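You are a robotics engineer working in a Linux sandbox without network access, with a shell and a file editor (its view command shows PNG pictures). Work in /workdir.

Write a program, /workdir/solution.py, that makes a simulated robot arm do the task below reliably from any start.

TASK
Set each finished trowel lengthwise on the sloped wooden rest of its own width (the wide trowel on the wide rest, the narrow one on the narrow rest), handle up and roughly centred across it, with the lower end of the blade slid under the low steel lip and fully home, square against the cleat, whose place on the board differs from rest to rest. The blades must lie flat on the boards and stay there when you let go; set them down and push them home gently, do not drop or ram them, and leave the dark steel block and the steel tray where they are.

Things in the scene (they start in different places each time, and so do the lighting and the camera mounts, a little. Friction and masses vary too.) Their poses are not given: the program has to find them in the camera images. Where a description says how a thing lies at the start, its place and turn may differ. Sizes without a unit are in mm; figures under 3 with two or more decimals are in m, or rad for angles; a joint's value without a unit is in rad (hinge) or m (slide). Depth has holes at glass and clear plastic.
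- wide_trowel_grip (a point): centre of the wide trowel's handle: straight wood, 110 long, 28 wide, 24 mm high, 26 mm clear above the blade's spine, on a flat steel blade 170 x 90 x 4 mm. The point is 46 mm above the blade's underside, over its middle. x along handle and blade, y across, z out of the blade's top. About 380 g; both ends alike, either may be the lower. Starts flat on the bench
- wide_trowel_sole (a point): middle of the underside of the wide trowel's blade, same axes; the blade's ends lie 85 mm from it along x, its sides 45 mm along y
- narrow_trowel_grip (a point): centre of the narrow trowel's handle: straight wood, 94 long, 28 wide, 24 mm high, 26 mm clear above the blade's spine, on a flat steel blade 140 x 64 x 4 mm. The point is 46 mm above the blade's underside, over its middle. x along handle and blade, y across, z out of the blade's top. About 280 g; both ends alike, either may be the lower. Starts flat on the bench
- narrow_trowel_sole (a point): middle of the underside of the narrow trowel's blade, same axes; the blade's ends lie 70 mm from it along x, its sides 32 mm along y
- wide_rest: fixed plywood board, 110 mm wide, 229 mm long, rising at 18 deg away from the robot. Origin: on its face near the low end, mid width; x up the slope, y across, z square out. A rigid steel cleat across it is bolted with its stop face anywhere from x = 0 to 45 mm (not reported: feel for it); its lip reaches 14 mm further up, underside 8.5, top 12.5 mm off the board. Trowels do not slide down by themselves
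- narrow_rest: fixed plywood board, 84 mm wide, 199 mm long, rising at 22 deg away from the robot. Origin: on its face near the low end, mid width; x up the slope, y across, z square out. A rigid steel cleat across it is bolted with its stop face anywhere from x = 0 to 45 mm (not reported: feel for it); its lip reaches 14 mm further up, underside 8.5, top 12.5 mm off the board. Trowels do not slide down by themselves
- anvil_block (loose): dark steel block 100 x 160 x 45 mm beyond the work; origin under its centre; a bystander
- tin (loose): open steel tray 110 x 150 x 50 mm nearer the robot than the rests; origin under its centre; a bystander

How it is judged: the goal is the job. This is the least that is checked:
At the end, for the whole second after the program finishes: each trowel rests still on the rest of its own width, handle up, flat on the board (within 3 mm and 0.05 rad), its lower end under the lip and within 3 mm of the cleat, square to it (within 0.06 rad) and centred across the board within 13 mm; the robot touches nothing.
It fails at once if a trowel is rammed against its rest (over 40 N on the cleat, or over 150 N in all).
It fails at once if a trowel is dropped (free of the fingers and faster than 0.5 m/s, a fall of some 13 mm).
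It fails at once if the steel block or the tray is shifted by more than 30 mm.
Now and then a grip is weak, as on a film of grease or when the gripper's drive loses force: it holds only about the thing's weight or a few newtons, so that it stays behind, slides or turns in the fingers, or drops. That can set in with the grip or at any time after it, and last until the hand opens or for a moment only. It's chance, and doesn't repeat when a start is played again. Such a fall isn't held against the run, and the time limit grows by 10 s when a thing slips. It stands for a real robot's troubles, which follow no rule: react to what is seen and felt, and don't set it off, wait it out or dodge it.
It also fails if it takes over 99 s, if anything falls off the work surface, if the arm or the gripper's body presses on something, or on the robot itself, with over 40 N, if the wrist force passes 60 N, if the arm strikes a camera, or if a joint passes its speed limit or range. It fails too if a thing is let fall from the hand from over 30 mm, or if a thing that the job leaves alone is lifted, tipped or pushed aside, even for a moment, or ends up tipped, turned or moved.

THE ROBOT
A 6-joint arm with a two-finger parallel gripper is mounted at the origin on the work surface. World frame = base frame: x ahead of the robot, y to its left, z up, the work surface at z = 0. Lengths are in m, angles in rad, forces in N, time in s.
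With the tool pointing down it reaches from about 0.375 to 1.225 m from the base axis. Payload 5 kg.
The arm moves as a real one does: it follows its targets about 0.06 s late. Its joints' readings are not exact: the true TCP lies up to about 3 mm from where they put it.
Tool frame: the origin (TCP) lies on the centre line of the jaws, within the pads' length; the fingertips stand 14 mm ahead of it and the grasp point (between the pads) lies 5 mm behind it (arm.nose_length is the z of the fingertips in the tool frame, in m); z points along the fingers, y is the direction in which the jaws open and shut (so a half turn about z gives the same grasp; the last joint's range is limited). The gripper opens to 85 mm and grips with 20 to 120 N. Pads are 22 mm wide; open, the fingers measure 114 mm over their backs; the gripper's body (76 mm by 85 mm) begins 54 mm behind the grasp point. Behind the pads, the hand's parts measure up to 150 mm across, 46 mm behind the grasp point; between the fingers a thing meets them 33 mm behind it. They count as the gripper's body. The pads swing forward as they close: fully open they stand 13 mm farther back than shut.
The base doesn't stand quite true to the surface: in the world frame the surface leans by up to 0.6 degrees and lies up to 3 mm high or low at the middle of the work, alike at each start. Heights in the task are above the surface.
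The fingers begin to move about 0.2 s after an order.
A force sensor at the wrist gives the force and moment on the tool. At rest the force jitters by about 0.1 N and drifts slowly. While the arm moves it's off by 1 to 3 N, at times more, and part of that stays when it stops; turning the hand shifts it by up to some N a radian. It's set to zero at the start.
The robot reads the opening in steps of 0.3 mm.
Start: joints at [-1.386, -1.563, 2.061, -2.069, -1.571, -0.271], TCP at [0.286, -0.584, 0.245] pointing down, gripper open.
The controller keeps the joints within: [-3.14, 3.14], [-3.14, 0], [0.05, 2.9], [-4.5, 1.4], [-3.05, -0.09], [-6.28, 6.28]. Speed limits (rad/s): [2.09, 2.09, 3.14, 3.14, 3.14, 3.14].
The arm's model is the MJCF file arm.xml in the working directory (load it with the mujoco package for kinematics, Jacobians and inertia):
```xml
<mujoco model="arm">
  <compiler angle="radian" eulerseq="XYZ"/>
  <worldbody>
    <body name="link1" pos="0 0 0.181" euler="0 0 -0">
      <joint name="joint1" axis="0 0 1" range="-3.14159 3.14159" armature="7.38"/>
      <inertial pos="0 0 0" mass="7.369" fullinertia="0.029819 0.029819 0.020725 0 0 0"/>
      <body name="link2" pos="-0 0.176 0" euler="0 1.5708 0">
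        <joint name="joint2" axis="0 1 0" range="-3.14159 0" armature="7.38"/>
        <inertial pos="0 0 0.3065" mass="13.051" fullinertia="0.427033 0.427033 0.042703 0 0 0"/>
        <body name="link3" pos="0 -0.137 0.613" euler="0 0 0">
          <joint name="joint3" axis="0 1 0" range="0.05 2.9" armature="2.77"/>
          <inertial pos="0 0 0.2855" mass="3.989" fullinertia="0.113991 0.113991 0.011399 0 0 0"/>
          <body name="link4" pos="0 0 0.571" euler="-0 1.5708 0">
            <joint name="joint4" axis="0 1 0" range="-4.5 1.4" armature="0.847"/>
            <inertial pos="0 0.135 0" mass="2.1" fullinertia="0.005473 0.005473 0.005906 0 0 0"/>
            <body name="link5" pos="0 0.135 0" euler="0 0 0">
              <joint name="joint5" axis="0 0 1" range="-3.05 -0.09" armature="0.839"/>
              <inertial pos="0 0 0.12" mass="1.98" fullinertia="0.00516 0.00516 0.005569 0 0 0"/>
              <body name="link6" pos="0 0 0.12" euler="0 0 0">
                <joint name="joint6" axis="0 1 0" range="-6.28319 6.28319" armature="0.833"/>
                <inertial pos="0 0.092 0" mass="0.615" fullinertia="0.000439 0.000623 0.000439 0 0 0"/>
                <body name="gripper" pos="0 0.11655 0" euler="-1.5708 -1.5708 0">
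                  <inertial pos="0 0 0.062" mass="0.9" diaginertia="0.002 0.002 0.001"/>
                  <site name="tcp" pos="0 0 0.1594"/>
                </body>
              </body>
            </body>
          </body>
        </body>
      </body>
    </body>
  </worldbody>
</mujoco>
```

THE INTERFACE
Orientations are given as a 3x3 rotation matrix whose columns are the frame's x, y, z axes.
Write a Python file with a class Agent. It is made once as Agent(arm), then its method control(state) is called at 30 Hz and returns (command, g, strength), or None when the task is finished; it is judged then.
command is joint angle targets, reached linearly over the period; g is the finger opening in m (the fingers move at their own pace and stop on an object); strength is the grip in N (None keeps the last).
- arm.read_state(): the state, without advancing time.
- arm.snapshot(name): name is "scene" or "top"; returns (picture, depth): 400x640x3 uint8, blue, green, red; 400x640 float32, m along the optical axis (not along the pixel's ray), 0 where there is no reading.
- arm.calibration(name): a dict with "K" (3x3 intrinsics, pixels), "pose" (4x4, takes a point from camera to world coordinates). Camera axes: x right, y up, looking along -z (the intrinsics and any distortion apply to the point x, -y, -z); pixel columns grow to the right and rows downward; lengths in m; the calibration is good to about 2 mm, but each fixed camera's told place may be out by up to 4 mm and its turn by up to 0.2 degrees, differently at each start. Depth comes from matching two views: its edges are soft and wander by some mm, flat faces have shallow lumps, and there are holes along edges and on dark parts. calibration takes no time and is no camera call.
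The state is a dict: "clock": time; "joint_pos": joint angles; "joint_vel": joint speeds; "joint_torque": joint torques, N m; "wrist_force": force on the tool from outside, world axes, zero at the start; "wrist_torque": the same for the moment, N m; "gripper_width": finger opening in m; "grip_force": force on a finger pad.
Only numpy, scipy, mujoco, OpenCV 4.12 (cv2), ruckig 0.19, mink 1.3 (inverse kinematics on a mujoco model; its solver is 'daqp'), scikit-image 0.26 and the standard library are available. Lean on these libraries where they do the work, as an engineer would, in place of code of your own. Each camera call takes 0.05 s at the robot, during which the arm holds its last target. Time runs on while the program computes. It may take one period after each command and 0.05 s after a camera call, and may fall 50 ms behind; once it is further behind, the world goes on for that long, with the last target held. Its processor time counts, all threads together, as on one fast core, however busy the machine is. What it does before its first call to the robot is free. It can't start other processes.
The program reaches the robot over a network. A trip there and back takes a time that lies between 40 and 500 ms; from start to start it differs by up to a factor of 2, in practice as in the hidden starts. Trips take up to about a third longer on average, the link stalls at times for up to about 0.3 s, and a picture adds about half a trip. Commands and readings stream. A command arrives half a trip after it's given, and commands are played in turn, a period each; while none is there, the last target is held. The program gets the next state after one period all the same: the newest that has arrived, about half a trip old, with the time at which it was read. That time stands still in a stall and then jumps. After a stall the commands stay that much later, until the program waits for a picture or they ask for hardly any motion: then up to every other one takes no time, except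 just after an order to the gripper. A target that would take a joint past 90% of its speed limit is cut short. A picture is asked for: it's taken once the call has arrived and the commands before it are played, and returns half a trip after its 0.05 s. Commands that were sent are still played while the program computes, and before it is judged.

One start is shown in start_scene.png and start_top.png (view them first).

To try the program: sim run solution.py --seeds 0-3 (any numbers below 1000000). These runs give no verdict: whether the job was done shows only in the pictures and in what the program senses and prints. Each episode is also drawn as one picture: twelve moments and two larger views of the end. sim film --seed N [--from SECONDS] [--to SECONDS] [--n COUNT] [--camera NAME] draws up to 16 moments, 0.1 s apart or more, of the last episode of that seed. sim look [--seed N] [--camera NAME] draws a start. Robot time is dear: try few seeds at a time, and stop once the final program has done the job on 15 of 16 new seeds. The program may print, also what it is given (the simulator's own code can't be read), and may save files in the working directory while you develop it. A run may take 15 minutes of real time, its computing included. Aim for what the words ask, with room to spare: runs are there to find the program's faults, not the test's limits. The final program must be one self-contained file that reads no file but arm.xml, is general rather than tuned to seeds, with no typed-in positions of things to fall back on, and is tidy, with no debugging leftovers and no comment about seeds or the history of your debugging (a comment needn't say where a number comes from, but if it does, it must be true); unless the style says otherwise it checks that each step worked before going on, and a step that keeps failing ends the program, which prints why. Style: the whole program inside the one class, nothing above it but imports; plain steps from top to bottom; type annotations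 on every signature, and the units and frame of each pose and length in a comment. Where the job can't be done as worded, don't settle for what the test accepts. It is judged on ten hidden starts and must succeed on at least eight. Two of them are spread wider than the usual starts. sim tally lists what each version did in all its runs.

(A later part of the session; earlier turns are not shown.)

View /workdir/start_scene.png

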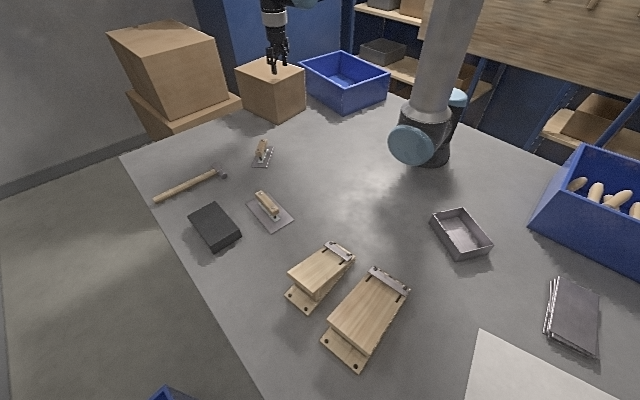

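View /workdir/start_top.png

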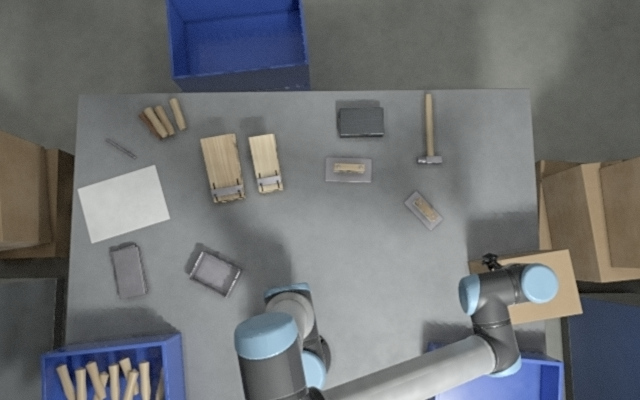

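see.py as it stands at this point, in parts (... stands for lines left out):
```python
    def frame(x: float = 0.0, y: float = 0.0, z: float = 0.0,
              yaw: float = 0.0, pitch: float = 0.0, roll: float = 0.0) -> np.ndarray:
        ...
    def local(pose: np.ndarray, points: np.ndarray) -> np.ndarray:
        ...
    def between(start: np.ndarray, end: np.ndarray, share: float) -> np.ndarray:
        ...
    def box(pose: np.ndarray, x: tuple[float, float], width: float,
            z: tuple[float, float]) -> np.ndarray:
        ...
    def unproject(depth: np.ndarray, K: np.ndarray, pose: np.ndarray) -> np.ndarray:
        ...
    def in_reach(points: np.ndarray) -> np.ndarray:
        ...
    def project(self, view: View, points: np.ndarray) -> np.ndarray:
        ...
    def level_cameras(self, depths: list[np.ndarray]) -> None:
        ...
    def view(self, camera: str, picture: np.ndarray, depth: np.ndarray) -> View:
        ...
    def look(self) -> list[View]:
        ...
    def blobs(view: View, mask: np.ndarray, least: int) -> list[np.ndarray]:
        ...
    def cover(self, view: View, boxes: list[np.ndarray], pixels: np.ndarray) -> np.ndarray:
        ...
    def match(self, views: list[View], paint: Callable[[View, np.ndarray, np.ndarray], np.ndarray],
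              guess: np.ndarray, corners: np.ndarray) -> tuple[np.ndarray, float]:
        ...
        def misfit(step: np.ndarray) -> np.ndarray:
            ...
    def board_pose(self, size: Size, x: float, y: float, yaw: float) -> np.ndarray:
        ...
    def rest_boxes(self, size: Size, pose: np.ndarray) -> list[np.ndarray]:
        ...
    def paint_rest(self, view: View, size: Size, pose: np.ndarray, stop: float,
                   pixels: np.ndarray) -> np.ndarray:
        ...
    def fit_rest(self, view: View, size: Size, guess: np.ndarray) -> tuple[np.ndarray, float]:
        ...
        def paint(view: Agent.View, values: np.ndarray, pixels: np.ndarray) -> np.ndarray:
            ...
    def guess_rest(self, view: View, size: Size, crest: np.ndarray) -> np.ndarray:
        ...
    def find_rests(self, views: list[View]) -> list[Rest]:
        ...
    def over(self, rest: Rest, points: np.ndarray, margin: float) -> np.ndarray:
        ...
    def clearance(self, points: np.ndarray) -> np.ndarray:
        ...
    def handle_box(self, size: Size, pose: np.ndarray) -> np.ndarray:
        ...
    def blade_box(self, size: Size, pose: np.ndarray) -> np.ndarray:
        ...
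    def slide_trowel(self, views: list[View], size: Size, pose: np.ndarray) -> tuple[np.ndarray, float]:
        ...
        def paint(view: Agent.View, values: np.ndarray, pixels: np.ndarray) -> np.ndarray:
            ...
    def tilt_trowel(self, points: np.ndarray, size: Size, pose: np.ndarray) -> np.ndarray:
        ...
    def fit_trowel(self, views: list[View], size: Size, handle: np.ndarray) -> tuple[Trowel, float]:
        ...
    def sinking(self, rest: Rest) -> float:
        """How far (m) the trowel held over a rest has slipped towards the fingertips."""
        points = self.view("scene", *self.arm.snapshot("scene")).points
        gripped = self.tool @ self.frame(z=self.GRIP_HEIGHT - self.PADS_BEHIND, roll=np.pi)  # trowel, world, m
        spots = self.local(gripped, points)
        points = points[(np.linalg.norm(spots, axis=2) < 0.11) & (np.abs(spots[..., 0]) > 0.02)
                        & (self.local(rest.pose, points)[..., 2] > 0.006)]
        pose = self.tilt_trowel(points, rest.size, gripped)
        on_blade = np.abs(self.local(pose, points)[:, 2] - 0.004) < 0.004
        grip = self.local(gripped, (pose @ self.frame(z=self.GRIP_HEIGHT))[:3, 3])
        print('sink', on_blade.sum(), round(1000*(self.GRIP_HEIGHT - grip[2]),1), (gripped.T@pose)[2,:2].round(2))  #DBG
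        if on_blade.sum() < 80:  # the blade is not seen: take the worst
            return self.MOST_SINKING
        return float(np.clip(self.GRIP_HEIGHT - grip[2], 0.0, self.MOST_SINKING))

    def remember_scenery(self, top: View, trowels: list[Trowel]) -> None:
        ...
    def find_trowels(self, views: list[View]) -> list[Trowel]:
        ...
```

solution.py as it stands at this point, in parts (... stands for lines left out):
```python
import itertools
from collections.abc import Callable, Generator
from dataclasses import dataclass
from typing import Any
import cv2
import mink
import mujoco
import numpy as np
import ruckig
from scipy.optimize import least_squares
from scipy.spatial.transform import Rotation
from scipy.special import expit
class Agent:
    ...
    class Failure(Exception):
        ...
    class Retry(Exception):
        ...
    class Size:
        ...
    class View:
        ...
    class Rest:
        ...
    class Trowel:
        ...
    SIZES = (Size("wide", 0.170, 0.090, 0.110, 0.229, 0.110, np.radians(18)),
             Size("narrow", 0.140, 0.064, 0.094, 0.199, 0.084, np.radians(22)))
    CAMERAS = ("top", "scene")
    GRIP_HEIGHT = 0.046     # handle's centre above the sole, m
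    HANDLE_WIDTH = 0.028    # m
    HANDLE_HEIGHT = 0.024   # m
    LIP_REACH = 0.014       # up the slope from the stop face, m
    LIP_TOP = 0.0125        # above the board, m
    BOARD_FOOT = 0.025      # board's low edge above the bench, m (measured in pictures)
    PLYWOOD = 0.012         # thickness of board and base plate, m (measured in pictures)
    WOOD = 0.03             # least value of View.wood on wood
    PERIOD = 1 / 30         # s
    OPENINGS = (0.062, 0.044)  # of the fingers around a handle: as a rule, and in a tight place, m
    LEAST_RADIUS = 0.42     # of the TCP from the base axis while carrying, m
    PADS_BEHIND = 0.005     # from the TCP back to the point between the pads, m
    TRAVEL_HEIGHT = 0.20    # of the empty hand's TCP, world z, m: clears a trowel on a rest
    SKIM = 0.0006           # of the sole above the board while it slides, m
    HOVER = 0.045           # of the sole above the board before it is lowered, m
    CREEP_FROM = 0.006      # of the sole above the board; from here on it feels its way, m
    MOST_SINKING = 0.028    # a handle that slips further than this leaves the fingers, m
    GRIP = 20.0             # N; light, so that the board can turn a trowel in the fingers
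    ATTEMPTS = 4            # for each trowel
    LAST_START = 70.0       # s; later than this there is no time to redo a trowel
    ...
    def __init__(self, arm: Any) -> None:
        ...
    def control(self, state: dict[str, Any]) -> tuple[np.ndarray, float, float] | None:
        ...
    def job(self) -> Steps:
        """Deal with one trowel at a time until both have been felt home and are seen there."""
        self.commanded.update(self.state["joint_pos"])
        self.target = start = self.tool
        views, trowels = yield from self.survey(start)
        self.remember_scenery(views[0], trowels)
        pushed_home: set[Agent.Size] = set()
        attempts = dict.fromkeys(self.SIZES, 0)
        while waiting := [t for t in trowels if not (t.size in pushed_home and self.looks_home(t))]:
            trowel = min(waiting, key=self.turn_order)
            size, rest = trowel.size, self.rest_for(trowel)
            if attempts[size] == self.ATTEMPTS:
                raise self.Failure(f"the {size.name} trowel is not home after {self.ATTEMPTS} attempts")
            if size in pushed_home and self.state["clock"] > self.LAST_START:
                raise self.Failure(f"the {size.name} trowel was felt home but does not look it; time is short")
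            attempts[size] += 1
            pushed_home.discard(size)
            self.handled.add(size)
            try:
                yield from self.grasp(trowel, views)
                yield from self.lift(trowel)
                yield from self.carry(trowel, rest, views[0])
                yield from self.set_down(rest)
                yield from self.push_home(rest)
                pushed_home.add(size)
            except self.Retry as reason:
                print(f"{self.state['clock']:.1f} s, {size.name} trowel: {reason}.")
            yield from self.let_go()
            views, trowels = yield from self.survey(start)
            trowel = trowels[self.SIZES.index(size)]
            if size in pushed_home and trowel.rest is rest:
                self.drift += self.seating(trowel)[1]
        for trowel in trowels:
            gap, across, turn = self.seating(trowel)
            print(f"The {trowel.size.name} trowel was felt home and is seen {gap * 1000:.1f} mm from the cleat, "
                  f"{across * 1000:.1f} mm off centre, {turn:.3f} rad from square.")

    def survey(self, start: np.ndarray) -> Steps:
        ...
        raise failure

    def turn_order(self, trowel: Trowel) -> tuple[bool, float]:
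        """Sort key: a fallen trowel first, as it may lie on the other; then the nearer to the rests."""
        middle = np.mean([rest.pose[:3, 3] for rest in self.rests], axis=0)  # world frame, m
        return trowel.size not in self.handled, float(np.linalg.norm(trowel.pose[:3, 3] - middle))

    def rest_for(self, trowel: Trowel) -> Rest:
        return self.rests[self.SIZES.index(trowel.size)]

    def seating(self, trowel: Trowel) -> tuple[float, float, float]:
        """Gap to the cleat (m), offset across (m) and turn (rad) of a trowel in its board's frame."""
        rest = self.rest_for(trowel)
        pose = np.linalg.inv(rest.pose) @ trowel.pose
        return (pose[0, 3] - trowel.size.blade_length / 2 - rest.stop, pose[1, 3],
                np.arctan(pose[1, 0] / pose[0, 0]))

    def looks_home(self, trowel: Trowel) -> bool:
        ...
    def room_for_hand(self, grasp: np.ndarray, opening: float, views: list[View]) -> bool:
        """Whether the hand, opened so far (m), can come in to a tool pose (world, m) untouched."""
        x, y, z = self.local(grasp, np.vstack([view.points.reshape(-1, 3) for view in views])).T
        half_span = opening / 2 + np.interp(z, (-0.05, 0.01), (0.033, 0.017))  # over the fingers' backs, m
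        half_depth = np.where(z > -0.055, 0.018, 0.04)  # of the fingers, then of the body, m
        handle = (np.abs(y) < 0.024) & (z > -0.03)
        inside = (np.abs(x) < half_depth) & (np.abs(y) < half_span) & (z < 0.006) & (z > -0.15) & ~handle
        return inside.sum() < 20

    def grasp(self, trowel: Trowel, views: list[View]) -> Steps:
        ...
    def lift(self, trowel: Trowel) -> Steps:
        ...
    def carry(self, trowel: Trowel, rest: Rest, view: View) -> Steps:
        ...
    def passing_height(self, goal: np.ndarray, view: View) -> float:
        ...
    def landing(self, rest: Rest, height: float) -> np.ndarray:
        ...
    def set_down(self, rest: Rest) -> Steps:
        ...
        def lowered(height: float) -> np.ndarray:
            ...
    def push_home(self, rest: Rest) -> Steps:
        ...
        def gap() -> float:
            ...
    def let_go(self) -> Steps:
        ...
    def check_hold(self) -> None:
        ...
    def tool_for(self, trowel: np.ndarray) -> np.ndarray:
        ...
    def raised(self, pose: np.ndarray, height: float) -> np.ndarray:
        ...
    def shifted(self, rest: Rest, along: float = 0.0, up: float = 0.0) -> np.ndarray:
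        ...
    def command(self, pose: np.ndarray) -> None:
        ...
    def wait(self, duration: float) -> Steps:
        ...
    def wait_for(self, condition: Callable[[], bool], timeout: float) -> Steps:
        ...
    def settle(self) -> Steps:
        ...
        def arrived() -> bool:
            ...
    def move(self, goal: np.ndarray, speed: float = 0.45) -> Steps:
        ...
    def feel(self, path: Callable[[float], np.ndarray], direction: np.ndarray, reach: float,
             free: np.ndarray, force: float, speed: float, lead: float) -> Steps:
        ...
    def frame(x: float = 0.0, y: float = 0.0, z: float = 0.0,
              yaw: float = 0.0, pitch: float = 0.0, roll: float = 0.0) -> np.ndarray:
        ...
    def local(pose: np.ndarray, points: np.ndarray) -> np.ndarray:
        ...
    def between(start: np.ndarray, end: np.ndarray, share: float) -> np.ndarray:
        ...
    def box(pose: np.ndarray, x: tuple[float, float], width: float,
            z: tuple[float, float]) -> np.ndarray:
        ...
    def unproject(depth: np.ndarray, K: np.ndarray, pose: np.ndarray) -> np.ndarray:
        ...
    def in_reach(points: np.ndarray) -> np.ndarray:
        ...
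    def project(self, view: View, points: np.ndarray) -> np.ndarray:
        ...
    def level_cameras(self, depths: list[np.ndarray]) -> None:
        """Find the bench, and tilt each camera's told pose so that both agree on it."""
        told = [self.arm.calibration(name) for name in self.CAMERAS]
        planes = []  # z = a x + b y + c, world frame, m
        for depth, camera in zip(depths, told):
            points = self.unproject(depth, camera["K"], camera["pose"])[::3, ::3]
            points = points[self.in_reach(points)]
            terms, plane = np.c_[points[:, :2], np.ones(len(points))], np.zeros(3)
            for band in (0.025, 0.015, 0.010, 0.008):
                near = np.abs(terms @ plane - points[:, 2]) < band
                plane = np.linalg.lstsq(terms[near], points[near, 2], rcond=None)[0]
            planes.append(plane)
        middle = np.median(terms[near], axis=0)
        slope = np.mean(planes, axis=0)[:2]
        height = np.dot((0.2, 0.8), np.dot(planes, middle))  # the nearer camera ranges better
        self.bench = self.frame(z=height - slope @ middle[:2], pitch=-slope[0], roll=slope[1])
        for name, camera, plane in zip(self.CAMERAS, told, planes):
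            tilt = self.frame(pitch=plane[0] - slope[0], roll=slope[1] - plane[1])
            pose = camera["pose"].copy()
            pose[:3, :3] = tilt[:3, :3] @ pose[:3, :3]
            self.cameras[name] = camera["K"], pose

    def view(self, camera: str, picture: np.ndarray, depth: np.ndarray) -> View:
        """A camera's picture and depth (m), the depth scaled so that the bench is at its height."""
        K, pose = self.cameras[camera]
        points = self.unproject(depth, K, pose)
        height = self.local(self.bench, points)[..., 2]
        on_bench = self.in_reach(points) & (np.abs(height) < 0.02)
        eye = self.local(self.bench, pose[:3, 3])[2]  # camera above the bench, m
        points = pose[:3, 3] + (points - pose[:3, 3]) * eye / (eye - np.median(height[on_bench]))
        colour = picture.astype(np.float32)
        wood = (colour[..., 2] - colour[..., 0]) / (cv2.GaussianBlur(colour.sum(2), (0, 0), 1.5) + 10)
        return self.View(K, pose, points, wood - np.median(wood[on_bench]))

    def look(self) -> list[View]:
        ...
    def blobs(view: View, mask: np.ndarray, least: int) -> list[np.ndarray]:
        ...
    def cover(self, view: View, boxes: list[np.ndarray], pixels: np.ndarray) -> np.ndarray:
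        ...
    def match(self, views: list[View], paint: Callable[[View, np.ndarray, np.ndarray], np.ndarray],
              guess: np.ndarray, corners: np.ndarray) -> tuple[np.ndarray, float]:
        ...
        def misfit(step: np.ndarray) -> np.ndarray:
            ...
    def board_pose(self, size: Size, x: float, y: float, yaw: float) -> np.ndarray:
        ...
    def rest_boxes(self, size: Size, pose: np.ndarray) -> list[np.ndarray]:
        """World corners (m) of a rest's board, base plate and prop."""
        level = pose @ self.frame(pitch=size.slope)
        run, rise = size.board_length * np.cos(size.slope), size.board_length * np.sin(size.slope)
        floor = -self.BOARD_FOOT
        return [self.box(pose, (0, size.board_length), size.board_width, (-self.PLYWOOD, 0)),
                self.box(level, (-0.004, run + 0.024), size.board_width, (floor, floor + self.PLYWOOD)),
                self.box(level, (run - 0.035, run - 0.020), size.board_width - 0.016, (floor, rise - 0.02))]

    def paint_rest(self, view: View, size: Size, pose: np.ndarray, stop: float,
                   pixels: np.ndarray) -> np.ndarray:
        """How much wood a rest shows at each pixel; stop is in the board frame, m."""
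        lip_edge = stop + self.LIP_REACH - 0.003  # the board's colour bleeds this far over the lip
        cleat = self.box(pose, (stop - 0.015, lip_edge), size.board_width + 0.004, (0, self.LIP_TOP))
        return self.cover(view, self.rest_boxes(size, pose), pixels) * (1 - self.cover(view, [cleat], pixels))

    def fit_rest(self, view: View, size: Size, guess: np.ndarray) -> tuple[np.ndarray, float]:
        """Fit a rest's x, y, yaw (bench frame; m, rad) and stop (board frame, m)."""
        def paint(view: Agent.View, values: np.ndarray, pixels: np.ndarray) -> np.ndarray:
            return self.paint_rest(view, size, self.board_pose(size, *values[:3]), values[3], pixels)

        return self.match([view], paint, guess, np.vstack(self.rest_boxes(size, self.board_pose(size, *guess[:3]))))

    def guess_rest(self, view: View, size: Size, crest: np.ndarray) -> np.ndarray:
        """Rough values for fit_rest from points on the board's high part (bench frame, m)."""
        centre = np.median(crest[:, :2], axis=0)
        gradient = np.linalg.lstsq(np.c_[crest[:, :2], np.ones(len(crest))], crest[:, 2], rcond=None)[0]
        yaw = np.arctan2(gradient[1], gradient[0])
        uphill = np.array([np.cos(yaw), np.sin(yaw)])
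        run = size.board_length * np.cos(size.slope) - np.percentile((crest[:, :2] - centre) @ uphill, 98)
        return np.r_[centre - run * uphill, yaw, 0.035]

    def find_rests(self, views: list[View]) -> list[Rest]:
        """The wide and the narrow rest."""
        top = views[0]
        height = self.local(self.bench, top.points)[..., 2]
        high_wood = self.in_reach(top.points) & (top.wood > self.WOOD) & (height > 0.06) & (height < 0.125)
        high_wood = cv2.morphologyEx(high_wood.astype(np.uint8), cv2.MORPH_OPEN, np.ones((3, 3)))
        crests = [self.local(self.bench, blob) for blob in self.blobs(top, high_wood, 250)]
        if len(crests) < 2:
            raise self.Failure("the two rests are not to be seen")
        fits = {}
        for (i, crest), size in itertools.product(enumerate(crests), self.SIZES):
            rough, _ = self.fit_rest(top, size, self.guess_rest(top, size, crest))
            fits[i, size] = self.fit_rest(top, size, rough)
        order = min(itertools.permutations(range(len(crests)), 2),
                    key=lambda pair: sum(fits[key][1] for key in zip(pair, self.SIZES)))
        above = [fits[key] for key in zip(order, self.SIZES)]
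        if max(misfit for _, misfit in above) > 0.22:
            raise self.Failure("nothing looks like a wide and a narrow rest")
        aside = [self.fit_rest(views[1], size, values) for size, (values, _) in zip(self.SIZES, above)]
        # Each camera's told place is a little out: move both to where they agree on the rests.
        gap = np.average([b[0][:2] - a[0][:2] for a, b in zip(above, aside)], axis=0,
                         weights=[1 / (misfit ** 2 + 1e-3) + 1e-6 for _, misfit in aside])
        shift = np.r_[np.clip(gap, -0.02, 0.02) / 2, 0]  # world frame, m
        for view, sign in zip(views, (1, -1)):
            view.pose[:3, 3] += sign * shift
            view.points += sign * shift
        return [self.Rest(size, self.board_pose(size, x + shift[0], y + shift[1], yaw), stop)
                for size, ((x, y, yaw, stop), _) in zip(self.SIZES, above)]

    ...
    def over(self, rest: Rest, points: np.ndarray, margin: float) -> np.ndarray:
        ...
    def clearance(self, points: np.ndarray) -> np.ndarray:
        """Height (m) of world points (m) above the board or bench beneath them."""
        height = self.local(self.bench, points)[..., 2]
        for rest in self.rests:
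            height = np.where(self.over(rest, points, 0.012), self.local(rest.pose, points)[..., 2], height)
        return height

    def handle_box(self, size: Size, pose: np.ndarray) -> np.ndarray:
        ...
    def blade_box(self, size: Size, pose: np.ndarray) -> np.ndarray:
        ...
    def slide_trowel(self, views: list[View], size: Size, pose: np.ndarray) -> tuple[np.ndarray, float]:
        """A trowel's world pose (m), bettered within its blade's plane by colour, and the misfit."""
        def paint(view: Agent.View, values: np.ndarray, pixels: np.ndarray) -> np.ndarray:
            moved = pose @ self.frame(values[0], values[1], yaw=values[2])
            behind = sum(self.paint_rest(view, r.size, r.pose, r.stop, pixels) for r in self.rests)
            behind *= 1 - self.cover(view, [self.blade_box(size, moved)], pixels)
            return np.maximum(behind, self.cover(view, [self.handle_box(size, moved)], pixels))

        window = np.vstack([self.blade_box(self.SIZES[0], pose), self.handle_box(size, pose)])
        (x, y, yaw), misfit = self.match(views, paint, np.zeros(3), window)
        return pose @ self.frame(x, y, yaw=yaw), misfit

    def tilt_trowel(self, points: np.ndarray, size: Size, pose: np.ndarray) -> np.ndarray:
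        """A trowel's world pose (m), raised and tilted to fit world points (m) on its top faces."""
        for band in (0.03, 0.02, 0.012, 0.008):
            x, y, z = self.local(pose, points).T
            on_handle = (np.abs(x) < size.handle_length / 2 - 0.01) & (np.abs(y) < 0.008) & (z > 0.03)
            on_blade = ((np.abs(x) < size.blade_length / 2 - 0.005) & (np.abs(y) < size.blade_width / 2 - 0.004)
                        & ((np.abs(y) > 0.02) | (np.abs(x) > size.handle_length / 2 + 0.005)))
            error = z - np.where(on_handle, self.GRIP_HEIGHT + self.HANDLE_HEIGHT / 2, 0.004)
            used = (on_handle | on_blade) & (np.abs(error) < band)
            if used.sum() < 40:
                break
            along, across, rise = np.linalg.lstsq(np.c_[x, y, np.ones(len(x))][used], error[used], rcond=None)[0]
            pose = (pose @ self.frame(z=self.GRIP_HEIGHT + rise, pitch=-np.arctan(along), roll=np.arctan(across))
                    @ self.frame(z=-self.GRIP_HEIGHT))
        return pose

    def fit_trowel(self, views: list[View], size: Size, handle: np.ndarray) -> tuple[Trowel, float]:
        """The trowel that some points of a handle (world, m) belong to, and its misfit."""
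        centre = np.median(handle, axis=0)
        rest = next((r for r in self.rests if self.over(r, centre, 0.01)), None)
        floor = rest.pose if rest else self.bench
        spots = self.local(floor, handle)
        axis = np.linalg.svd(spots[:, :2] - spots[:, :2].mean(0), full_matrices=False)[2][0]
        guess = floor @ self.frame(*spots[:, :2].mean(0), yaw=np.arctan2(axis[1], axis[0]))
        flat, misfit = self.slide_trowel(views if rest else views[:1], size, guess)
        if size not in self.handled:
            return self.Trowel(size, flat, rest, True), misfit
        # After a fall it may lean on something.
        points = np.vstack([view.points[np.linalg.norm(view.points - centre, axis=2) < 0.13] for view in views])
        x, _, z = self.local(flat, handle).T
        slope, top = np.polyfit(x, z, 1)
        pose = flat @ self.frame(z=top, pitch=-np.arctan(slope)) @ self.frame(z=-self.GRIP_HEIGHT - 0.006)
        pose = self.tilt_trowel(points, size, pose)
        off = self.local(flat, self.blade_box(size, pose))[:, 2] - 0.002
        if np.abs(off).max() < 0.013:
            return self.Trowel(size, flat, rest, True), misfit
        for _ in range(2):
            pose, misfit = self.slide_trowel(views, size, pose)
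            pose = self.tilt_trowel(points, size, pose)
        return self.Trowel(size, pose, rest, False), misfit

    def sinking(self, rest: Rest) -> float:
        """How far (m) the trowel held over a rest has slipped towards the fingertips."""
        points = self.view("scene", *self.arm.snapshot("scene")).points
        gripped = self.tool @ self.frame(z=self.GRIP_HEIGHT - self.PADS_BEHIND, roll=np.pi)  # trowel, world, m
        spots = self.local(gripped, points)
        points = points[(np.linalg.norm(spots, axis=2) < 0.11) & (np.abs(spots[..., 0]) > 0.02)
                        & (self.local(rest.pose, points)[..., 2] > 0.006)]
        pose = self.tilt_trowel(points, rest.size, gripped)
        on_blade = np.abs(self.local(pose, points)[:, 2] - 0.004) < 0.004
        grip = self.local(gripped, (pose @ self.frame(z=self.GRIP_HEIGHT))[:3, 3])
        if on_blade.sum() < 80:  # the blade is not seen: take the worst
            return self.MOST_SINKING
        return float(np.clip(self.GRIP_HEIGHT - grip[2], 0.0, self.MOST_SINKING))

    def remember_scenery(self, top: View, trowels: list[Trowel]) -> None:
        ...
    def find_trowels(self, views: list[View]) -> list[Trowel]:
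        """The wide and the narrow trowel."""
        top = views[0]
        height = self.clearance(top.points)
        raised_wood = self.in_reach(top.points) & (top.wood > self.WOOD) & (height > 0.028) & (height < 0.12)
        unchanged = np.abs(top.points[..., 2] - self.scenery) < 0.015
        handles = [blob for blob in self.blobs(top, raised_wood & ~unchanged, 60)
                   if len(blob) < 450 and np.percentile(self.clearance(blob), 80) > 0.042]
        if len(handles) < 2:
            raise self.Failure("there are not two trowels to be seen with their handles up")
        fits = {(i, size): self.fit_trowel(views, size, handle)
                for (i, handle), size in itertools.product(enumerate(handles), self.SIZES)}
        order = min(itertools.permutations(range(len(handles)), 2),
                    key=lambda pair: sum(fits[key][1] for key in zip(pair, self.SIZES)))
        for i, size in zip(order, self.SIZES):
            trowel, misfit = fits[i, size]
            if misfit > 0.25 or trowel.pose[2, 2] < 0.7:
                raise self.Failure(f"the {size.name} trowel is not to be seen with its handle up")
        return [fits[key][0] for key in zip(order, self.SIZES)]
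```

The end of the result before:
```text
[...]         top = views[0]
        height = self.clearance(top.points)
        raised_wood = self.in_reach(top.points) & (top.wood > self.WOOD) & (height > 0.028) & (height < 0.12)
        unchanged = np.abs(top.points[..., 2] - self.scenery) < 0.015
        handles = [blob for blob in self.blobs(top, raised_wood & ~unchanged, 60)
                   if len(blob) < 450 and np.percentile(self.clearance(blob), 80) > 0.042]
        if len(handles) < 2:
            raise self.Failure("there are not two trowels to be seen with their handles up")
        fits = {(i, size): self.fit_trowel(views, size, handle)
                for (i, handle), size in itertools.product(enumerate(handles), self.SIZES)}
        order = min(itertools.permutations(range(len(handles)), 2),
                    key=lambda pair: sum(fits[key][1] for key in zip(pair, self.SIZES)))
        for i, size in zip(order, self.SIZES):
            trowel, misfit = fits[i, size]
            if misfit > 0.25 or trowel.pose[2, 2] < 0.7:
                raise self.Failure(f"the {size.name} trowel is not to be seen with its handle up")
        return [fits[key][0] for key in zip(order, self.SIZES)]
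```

```bash
cd /workdir; python3 - <<'E'
import pickle,glob,numpy as np
for f in sorted(glob.glob('data/r*.pkl'))[-14:]:
    L=pickle.load(open(f,'rb'))['log'];q=np.array([l['joint_pos'] for l in L]);T=L[0]['tool']
    print(np.degrees(np.arctan2(T[1,0],T[0,0])).round(),q.min(0).round(2),q.max(0).round(2))
E
```

```text
-64.0 [-1.39 -2.06  2.06 -2.94 -1.61 -0.37] [ 0.01 -1.27  2.61 -2.03 -1.31  3.01]
-64.0 [-1.39 -2.08  2.02 -2.94 -1.71 -0.4 ] [ 0.4  -1.24  2.54 -2.07 -1.48  0.47]
-64.0 [-1.39 -1.91  2.06 -2.86 -1.57 -0.27] [ 0.1  -1.27  2.57 -2.02 -1.31  3.12]
-64.0 [-1.39 -1.92  2.03 -2.96 -1.62 -0.27] [ 0.11 -1.24  2.51 -2.02 -1.31  3.31]
-64.0 [-1.39 -1.93  2.06 -2.93 -1.59 -0.49] [ 0.04 -1.31  2.6  -2.02 -1.34  3.2 ]
-64.0 [-1.39 -2.03  2.06 -2.59 -1.57 -0.27] [-0.15 -1.56  2.67 -2.01 -1.37  3.  ]
-64.0 [-1.39 -1.88  1.4  -2.66 -1.58 -1.14] [ 0.4  -0.88  2.4  -1.97 -1.49  2.78]
-64.0 [-1.39 -2.09  2.06 -2.72 -1.68 -0.38] [ 0.2  -1.44  2.52 -1.96 -1.36  3.45]
-64.0 [-1.39 -1.91  2.06 -2.9  -1.77 -0.33] [ 0.14 -1.35  2.5  -2.02 -1.33  3.27]
-64.0 [-1.39 -2.03  2.06 -2.98 -1.57 -1.4 ] [-0.09 -1.26  2.56 -2.07 -1.28 -0.09]
-64.0 [-1.39 -1.98  2.04 -2.78 -1.6  -0.33] [-0.02 -1.25  2.54 -2.04 -1.39  3.26]
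-64.0 [-1.39 -2.17  2.06 -2.9  -1.69 -0.36] [ 0.32 -1.37  2.52 -1.91 -1.35  3.46]
-64.0 [-1.39 -1.92  1.97 -2.65 -2.09 -0.27] [ 0.43 -1.27  2.43 -1.74 -1.4   3.46]
-64.0 [-1.39 -2.08  2.06 -2.92 -1.61 -1.05] [ 0.18 -1.37  2.58 -1.96 -1.47  0.91]
```

```bash
cd /workdir; python3 - <<'E'
s=open('see.py').read()
R=[("the board's colour bleeds this far over the lip","board x, m; the lip shows 3 mm short in colour"),
("def guess_rest(self, view: View, size","def guess_rest(self, size"),("self.guess_rest(top, size, crest)","self.guess_rest(size, crest)"),
("        level = pose @ self.frame(pitch=size.slope)\n","        level = pose @ self.frame(pitch=size.slope)  # the board frame, levelled; the boxes are in it, m\n"),
("""        return self.match([view], paint, guess, np.vstack(self.rest_boxes(size, self.board_pose(size, *guess[:3]))))
""","""        window = np.vstack(self.rest_boxes(size, self.board_pose(size, *guess[:3])))  # world frame, m
        return self.match([view], paint, guess, window)
"""),
("        centre = np.median(handle, axis=0)\n","        centre = np.median(handle, axis=0)  # world frame, m\n"),
("        floor = rest.pose if rest else self.bench\n        spots = self.local(floor, handle)\n","        floor = rest.pose if rest else self.bench  # what it would lie flat on, world frame, m\n        spots = self.local(floor, handle)  # in that frame, m\n"),
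("[:, 2] - 0.002\n","[:, 2] - 0.002  # corners off flat, m\n"),
("        spots = self.local(gripped, points)\n","        spots = self.local(gripped, points)  # trowel frame, m\n"),
("roll=np.pi)  # trowel, world, m","roll=np.pi)  # as grasped, world, m"),
("[:3, 3])\n        print('sink'","[:3, 3])  # trowel frame, m\n        print('sink'"),
("        height = self.local(self.bench, top.points)[..., 2]\n","        height = self.local(self.bench, top.points)[..., 2]  # bench z, m\n"),
("        height = self.local(self.bench, points)[..., 2]\n        on_bench","        height = self.local(self.bench, points)[..., 2]  # bench z, m\n        on_bench"),
("        height = self.clearance(top.points)\n","        height = self.clearance(top.points)  # m\n"),
("            x, y, z = self.local(pose, points).T\n","            x, y, z = self.local(pose, points).T  # trowel frame, m\n"),
("            moved = pose @ self.frame(values[0], values[1], yaw=values[2])\n","            moved = pose @ self.frame(values[0], values[1], yaw=values[2])  # world frame, m\n"),
("self.handle_box(size, pose)])\n","self.handle_box(size, pose)])  # world, m\n"),
("        centre = np.median(crest[:, :2], axis=0)\n","        centre = np.median(crest[:, :2], axis=0)  # bench frame, m\n"),
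("        middle = np.median(terms[near], axis=0)\n","        middle = np.median(terms[near], axis=0)  # of the bench in reach, world frame, m\n"),
("weights=[1 / (misfit ** 2 + 1e-3) + 1e-6 for _, misfit in aside])","weights=[1 / (min(misfit, 1.0) ** 2 + 1e-3) for _, misfit in aside])"),
("            view.pose[:3, 3] += sign * shift\n","            view.pose[:3, 3] += sign * shift  # shared with self.cameras, so later views have it too\n"),
]
for a,b in R:
    assert a in s,a
    s=s.replace(a,b)
open('see.py','w').write(s)
s=open('job.py').read()
R=[("        self.target = start = self.tool\n","        self.target = start = self.tool  # world frame, m\n"),
("        x, y, z = self.local(grasp, np.vstack([view.points.reshape(-1, 3) for view in views])).T\n","        points = np.vstack([view.points.reshape(-1, 3) for view in views])  # world frame, m\n        x, y, z = self.local(grasp, points).T  # tool frame, m\n"),
("        pose = np.linalg.inv(rest.pose) @ trowel.pose\n","        pose = np.linalg.inv(rest.pose) @ trowel.pose  # board frame, m\n"),
("    def rest_for(self, trowel: Trowel) -> Rest:\n",'    def rest_for(self, trowel: Trowel) -> Rest:\n        """The rest of a trowel\'s own width."""\n'),
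]
for a,b in R:
    assert a in s,a
    s=s.replace(a,b)
open('job.py','w').write(s)
import re
s=open('head.py').read()
s=re.sub(r'(?m)^(    [A-Z_]+ = [^#\n]*?) +# ',lambda m:m.group(1).ljust(30)+'  # ',s)
open('head.py','w').write(s)
E
cat head.py job.py see.py dbg.py > dev.py; cat head.py job.py see.py | grep -v '#DBG' > solution.py; sed -n 60,90p solution.py; awk 'length>120' solution.py; sim run solution.py --seeds 100-107
```

```text
        size: "Agent.Size"
        pose: np.ndarray            # trowel frame in the world, m
        rest: "Agent.Rest | None"   # the rest that it lies on, if any
        flat: bool                  # whether it lies flat on that rest or on the bench

    SIZES = (Size("wide", 0.170, 0.090, 0.110, 0.229, 0.110, np.radians(18)),
             Size("narrow", 0.140, 0.064, 0.094, 0.199, 0.084, np.radians(22)))
    CAMERAS = ("top", "scene")
    GRIP_HEIGHT = 0.046         # handle's centre above the sole, m
    HANDLE_WIDTH = 0.028        # m
    HANDLE_HEIGHT = 0.024       # m
    LIP_REACH = 0.014           # up the slope from the stop face, m
    LIP_TOP = 0.0125            # above the board, m
    BOARD_FOOT = 0.025          # board's low edge above the bench, m (measured in pictures)
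    PLYWOOD = 0.012             # thickness of board and base plate, m (measured in pictures)
    WOOD = 0.03                 # least value of View.wood on wood
    PERIOD = 1 / 30             # s
    OPENINGS = (0.062, 0.044)   # of the fingers around a handle: as a rule, and in a tight place, m
    LEAST_RADIUS = 0.42         # of the TCP from the base axis while carrying, m
    PADS_BEHIND = 0.005         # from the TCP back to the point between the pads, m
    TRAVEL_HEIGHT = 0.20        # of the empty hand's TCP, world z, m: clears a trowel on a rest
    SKIM = 0.0006               # of the sole above the board while it slides, m
    HOVER = 0.045               # of the sole above the board before it is lowered, m
    CREEP_FROM = 0.006          # of the sole above the board; from here on it feels its way, m
    MOST_SINKING = 0.028        # a handle that slips further than this leaves the fingers, m
    GRIP = 20.0                 # N; light, so that the board can turn a trowel in the fingers
    ATTEMPTS = 4                # for each trowel
    LAST_START = 70.0           # s; later than this there is no time to redo a trowel
    Steps = Generator[None, None, Any]  # yields once for each control period

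    def __init__(self, arm: Any) -> None:
seed 100: ran (54.82 s, 1.23 s of it while the program computed)
  peaks (forces smoothed over 0.04 s; joint_speed as a share of its limit): {'wrist_N': 14.75, 'joint_speed': 0.67}
  printed:
    The wide trowel was felt home and is seen -2.3 mm from the cleat, -1.4 mm off centre, -0.003 rad from square.
    The narrow trowel was felt home and is seen 0.2 mm from the cleat, -0.1 mm off centre, 0.001 rad from square.
seed 101: ran (50.91 s, 1.27 s of it while the program computed)
  peaks (forces smoothed over 0.04 s; joint_speed as a share of its limit): {'wrist_N': 15.98, 'joint_speed': 0.66}
  printed:
    The wide trowel was felt home and is seen -1.2 mm from the cleat, 0.3 mm off centre, 0.011 rad from square.
    The narrow trowel was felt home and is seen 0.2 mm from the cleat, 3.0 mm off centre, 0.010 rad from square.
seed 102: ran (50.97 s, 1.07 s of it while the program computed)
  peaks (forces smoothed over 0.04 s; joint_speed as a share of its limit): {'wrist_N': 12.22, 'joint_speed': 0.61}
  printed:
    The wide trowel was felt home and is seen -0.4 mm from the cleat, 0.9 mm off centre, 0.004 rad from square.
    The narrow trowel was felt home and is seen -0.2 mm from the cleat, 4.4 mm off centre, 0.007 rad from square.
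seed 103: ran (51.09 s, 0.98 s of it while the program computed)
  peaks (forces smoothed over 0.04 s; joint_speed as a share of its limit): {'wrist_N': 16.72, 'joint_speed': 0.5}
  printed:
    The wide trowel was felt home and is seen -2.4 mm from the cleat, 3.0 mm off centre, 0.008 rad from square.
    The narrow trowel was felt home and is seen -1.2 mm from the cleat, 0.8 mm off centre, 0.009 rad from square.
seed 104: ran (52.91 s, 1.0 s of it while the program computed)
  peaks (forces smoothed over 0.04 s; joint_speed as a share of its limit): {'wrist_N': 10.17, 'joint_speed': 0.45}
  printed:
    The wide trowel was felt home and is seen -0.8 mm from the cleat, 1.8 mm off centre, 0.004 rad from square.
    The narrow trowel was felt home and is seen -1.0 mm from the cleat, 0.3 mm off centre, 0.003 rad from square.
seed 105: ran (55.11 s, 0.96 s of it while the program computed)
  peaks (forces smoothed over 0.04 s; joint_speed as a share of its limit): {'wrist_N': 13.63, 'joint_speed': 0.73}
  printed:
    The wide trowel was felt home and is seen -1.3 mm from the cleat, -0.4 mm off centre, -0.007 rad from square.
    The narrow trowel was felt home and is seen -0.2 mm from the cleat, 2.9 mm off centre, 0.006 rad from square.
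seed 106: ran (50.36 s, 0.89 s of it while the program computed)
  peaks (forces smoothed over 0.04 s; joint_speed as a share of its limit): {'wrist_N': 18.32, 'joint_speed': 0.58}
  printed:
    The wide trowel was felt home and is seen -0.0 mm from the cleat, -0.0 mm off centre, -0.010 rad from square.
    The narrow trowel was felt home and is seen -0.8 mm from the cleat, -0.5 mm off centre, 0.012 rad from square.
seed 107: ran (46.52 s, 0.94 s of it while the program computed)
  peaks (forces smoothed over 0.04 s; joint_speed as a share of its limit): {'wrist_N': 19.45, 'joint_speed': 0.48}
  printed:
    The wide trowel was felt home and is seen -1.0 mm from the cleat, -2.7 mm off centre, -0.010 rad from square.
    The narrow trowel was felt home and is seen 0.7 mm from the cleat, 0.4 mm off centre, -0.007 rad from square.
seed 100 drawn, picture: /workdir/pics/film_43_100.png
seed 101 drawn, picture: /workdir/pics/film_43_101.png
seed 102 drawn, picture: /workdir/pics/film_43_102.png
seed 103 drawn, picture: /workdir/pics/film_43_103.png
seed 104 drawn, picture: /workdir/pics/film_43_104.png
seed 105 drawn, picture: /workdir/pics/film_43_105.png
seed 106 drawn, picture: /workdir/pics/film_43_106.png
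seed 107 drawn, picture: /workdir/pics/film_43_107.png
8 run
```

```bash
cd /workdir; sim run solution.py --seeds 108-115 | grep -v drawn; python3 - <<'E'
import cv2,glob,numpy as np
ims=[]
for s in range(100,116):
    im=cv2.imread(glob.glob(f'pics/film_*_{s}.png')[-1]);c=cv2.resize(im[850:1090,770:1090],None,fx=1.5,fy=1.5,interpolation=cv2.INTER_CUBIC);cv2.putText(c,str(s),(5,22),0,.7,(0,255,255),2);ims.append(c)
cv2.imwrite('pics/ends.png',np.vstack([np.hstack(ims[i:i+4]) for i in range(0,16,4)]))
E
```

View /workdir/pics/ends.png

```text
seed 108: ran (49.89 s, 1.1 s of it while the program computed)
  peaks (forces smoothed over 0.04 s; joint_speed as a share of its limit): {'wrist_N': 15.23, 'joint_speed': 0.63}
  printed:
    The wide trowel was felt home and is seen -0.9 mm from the cleat, -0.7 mm off centre, -0.014 rad from square.
    The narrow trowel was felt home and is seen 0.3 mm from the cleat, 1.1 mm off centre, -0.005 rad from square.
seed 109: ran (50.28 s, 1.14 s of it while the program computed)
  peaks (forces smoothed over 0.04 s; joint_speed as a share of its limit): {'wrist_N': 17.16, 'joint_speed': 0.7}
  printed:
    The wide trowel was felt home and is seen -0.3 mm from the cleat, 0.3 mm off centre, 0.004 rad from square.
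    The narrow trowel was felt home and is seen 0.2 mm from the cleat, -0.7 mm off centre, 0.006 rad from square.
seed 110: ran (48.87 s, 1.18 s of it while the program computed)
  peaks (forces smoothed over 0.04 s; joint_speed as a share of its limit): {'wrist_N': 15.4, 'joint_speed': 0.63}
  printed:
    The wide trowel was felt home and is seen 0.9 mm from the cleat, 2.4 mm off centre, 0.001 rad from square.
    The narrow trowel was felt home and is seen 0.3 mm from the cleat, -0.1 mm off centre, 0.022 rad from square.
seed 111: ran (47.48 s, 1.68 s of it while the program computed)
  peaks (forces smoothed over 0.04 s; joint_speed as a share of its limit): {'wrist_N': 15.62, 'joint_speed': 0.57}
  printed:
    The wide trowel was felt home and is seen -0.6 mm from the cleat, -0.6 mm off centre, -0.004 rad from square.
    The narrow trowel was felt home and is seen 0.1 mm from the cleat, -3.0 mm off centre, -0.001 rad from square.
seed 112: ran (51.53 s, 1.08 s of it while the program computed)
  peaks (forces smoothed over 0.04 s; joint_speed as a share of its limit): {'wrist_N': 15.54, 'joint_speed': 0.77}
  printed:
    The wide trowel was felt home and is seen -0.7 mm from the cleat, 2.2 mm off centre, -0.018 rad from square.
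    The narrow trowel was felt home and is seen 1.2 mm from the cleat, -0.1 mm off centre, -0.017 rad from square.
seed 113: ran (48.17 s, 0.99 s of it while the program computed)
  peaks (forces smoothed over 0.04 s; joint_speed as a share of its limit): {'wrist_N': 13.41, 'joint_speed': 0.67}
  printed:
    The wide trowel was felt home and is seen 0.3 mm from the cleat, 0.5 mm off centre, 0.008 rad from square.
    The narrow trowel was felt home and is seen -1.0 mm from the cleat, 2.7 mm off centre, 0.007 rad from square.
seed 114: ran (52.48 s, 1.15 s of it while the program computed)
  peaks (forces smoothed over 0.04 s; joint_speed as a share of its limit): {'wrist_N': 13.2, 'joint_speed': 0.46}
  printed:
    The wide trowel was felt home and is seen -1.4 mm from the cleat, -0.2 mm off centre, -0.003 rad from square.
    The narrow trowel was felt home and is seen 0.7 mm from the cleat, 1.5 mm off centre, -0.013 rad from square.
seed 115: ran (55.15 s, 0.95 s of it while the program computed)
  peaks (forces smoothed over 0.04 s; joint_speed as a share of its limit): {'wrist_N': 20.31, 'joint_speed': 0.76}
  printed:
    The wide trowel was felt home and is seen 1.3 mm from the cleat, -0.3 mm off centre, -0.002 rad from square.
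    The narrow trowel was felt home and is seen 0.9 mm from the cleat, -0.8 mm off centre, -0.010 rad from square.
8 run
```

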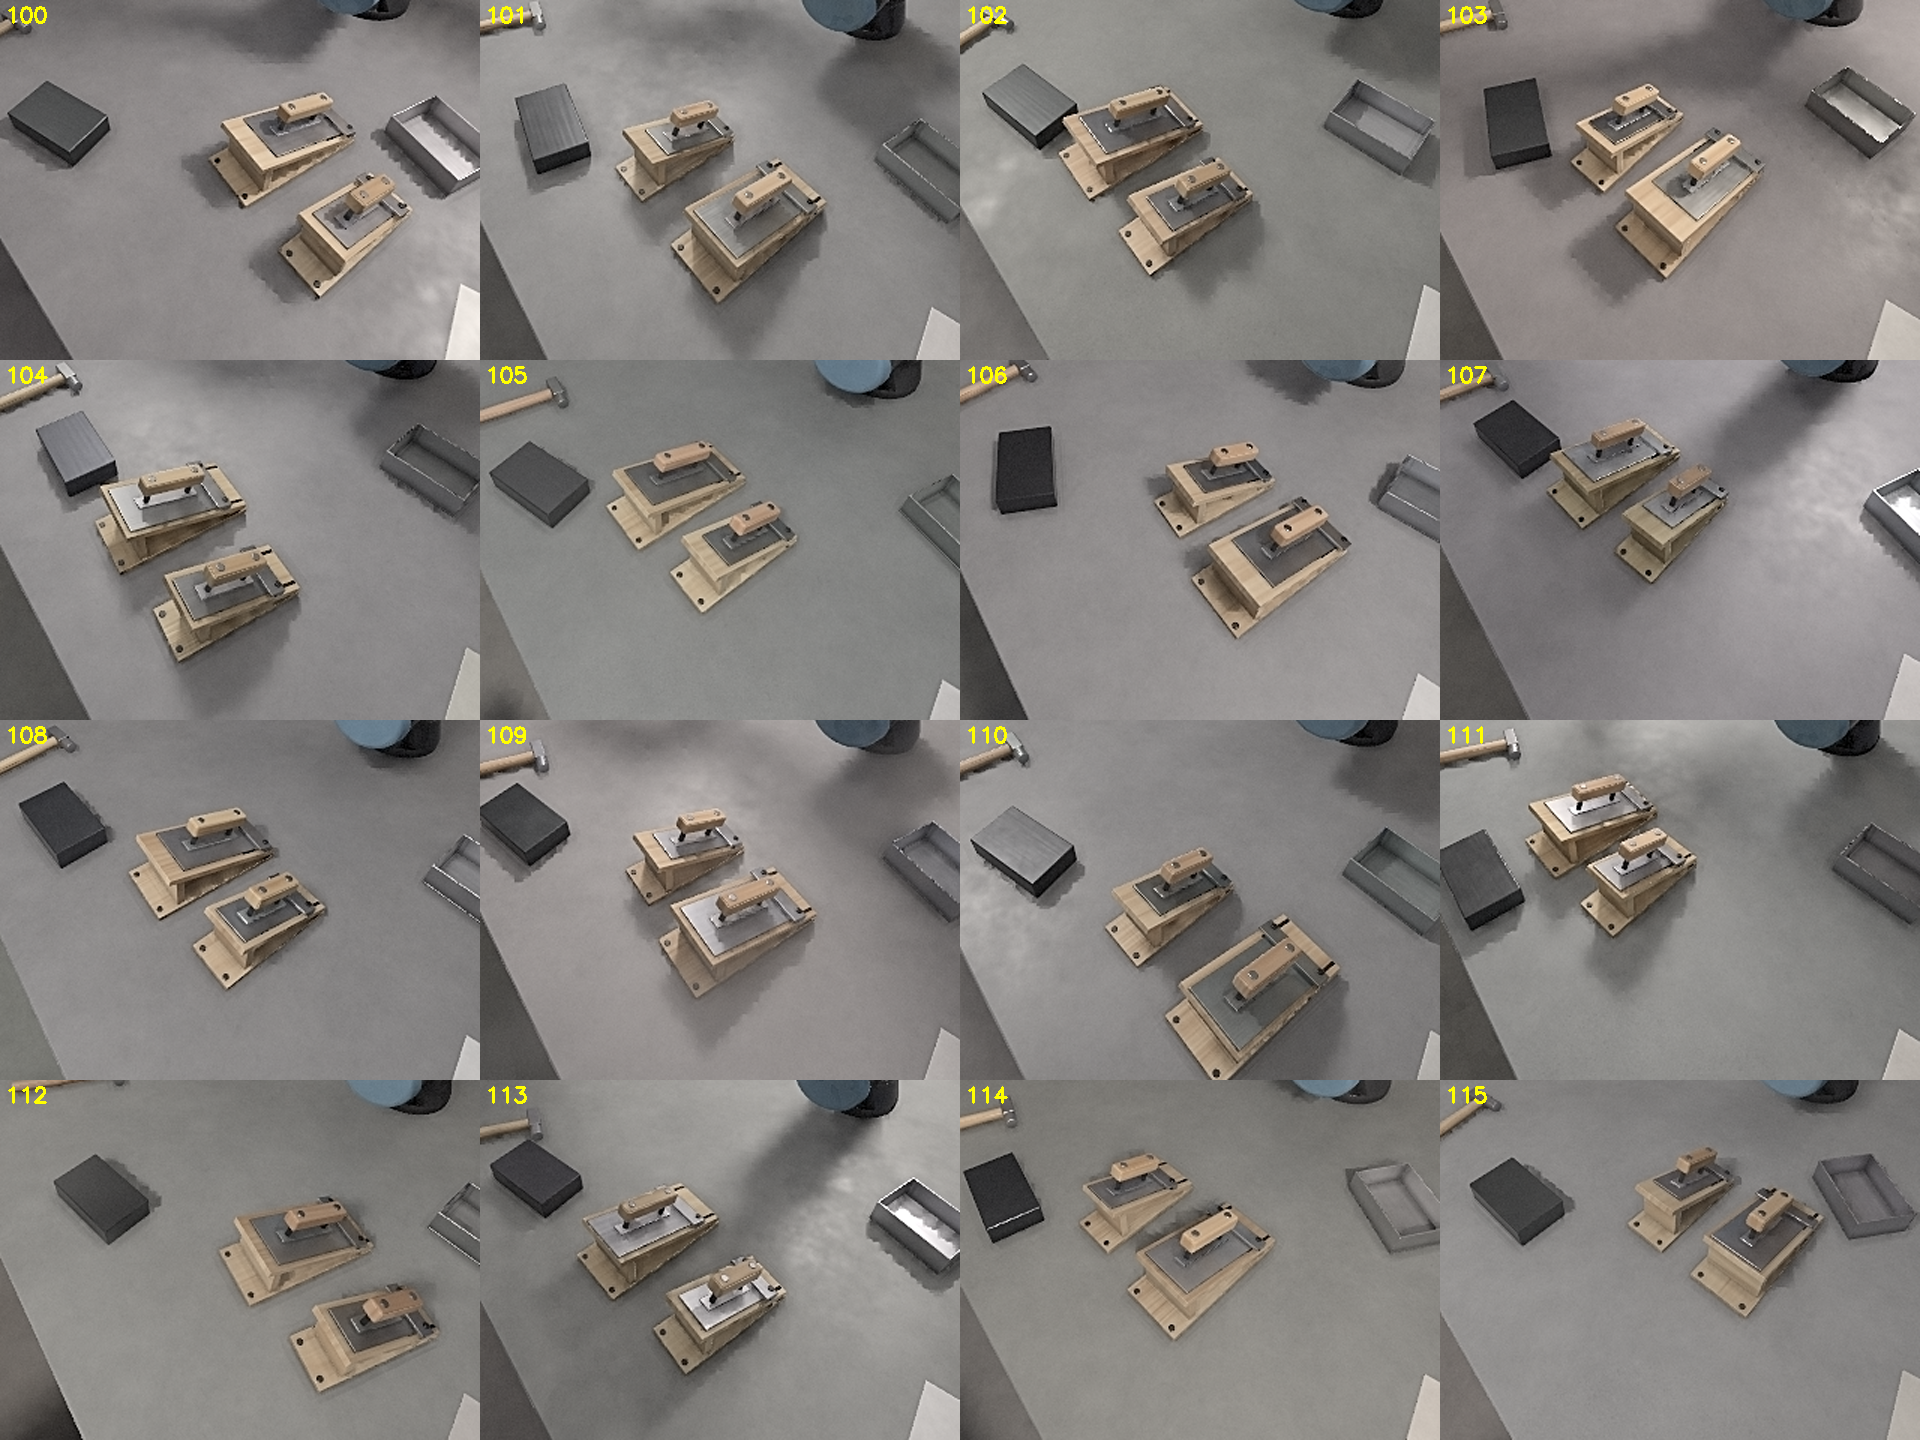

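```bash
cd /workdir; cat > t4.py <<'E'
import pickle,numpy as np,ast
from solution import Agent
d=pickle.load(open('data/r1799223366436224795.pkl','rb'))
class Arm:
    i=0
    def snapshot(s,n): return d['shots'][2*s.i+(n=='scene')][1]
    def calibration(s,n): return d['cal'][n]
arm=Arm();a=Agent(arm);st=dict(d['log'][0]);a.commanded.update(st['joint_pos']);a.control(st)
def run(g):
    a.steps=g;n=0
    while (r:=a.control(st)) is not None:
        st.update(joint_pos=r[0].copy(),joint_vel=np.zeros(6),gripper_width=max(r[1],.028),grip_force=20.);n+=1
    return n/30
start=a.tool;V=a.look();a.rests=a.find_rests(V);T=a.find_trowels(V);a.remember_scenery(V[0],T);a.handled.add(a.SIZES[0])
arm.i=1;V=a.look();t=a.find_trowels(V)[0];print('flat',t.flat,run(a.grasp(t,V)),run(a.lift(t)),run(a.carry(t,a.rests[0],V[0])))
def no(v): raise a.Failure('test')
a.find_trowels=no;print(run(a.survey(start)),a.tool[:3,3])
tree=ast.parse(open('solution.py').read());print({type(n).__name__ for n in tree.body})
print([f.name for f in ast.walk(tree) if isinstance(f,ast.FunctionDef) and (f.returns is None or any(x.annotation is None and x.arg!='self' for x in f.args.args))])
E
python3 t4.py; grep -n 'print\|DBG\|seed' solution.py; wc -l solution.py; sim tally; mkdir -p dev_files; mv grab.py viz.py z.py pl.py geo.py w.py t[1-4].py head.py job.py see.py dbg.py dev.py exp.py drop.py lg.py sh.py sh2.py data dev_files/; rm -rf __pycache__; ls
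```

```text
flat False 4.5 3.3333333333333335 2.6666666666666665
Giving up: test.
4.466666666666667 [ 0.1008561  -0.64214358  0.32534134]
{'ClassDef', 'Import', 'ImportFrom'}
[]
120:            print(f"Giving up: {reason}.")
152:                print(f"{self.state['clock']:.1f} s, {size.name} trowel: {reason}.")
160:            print(f"The {trowel.size.name} trowel was felt home and is seen {gap * 1000:.1f} mm from the cleat, "
761 solution.py
version 1, grab.py: 4 runs, on seeds 0-3; peak wrist force 0 N, highest fall 0 mm, largest shift of a thing to be left alone 0 mm
version 2, grab.py: 8 runs, on seeds 4-11; peak wrist force 0 N, highest fall 0 mm, largest shift of a thing to be left alone 0 mm
version 3, dev.py: 2 runs, on seeds 0-1; peak wrist force 41 N, highest fall 0 mm, largest shift of a thing to be left alone 0 mm
version 4, dev.py: 2 runs, on seeds 2-3; peak wrist force 19 N, highest fall 0 mm, largest shift of a thing to be left alone 0 mm
version 5, exp.py: 1 runs, on seeds 4; peak wrist force 14 N, highest fall 4 mm, largest shift of a thing to be left alone 0 mm
version 6, dev.py: 6 runs, on seeds 12-17; peak wrist force 21 N, highest fall 0 mm, largest shift of a thing to be left alone 0 mm
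version 7, exp.py: 4 runs, on seeds 20-23; peak wrist force 67 N, highest fall 108 mm, largest shift of a thing to be left alone 0 mm
version 8, exp.py: 2 runs, on seeds 24-25; peak wrist force 60 N, highest fall 0 mm, largest shift of a thing to be left alone 0 mm
version 9, exp.py: 2 runs, on seeds 24-25; peak wrist force 19 N, highest fall 0 mm, largest shift of a thing to be left alone 0 mm
version 10, exp.py: 4 runs, on seeds 26-29; peak wrist force 46 N, highest fall 41 mm, largest shift of a thing to be left alone 2 mm
version 11, solution.py as it stands: 16 runs, on seeds 100-115; peak wrist force 20 N, highest fall 0 mm, largest shift of a thing to be left alone 0 mm
arm.xml
dev_files
pics
solution.py
start_scene.png
start_top.png
```

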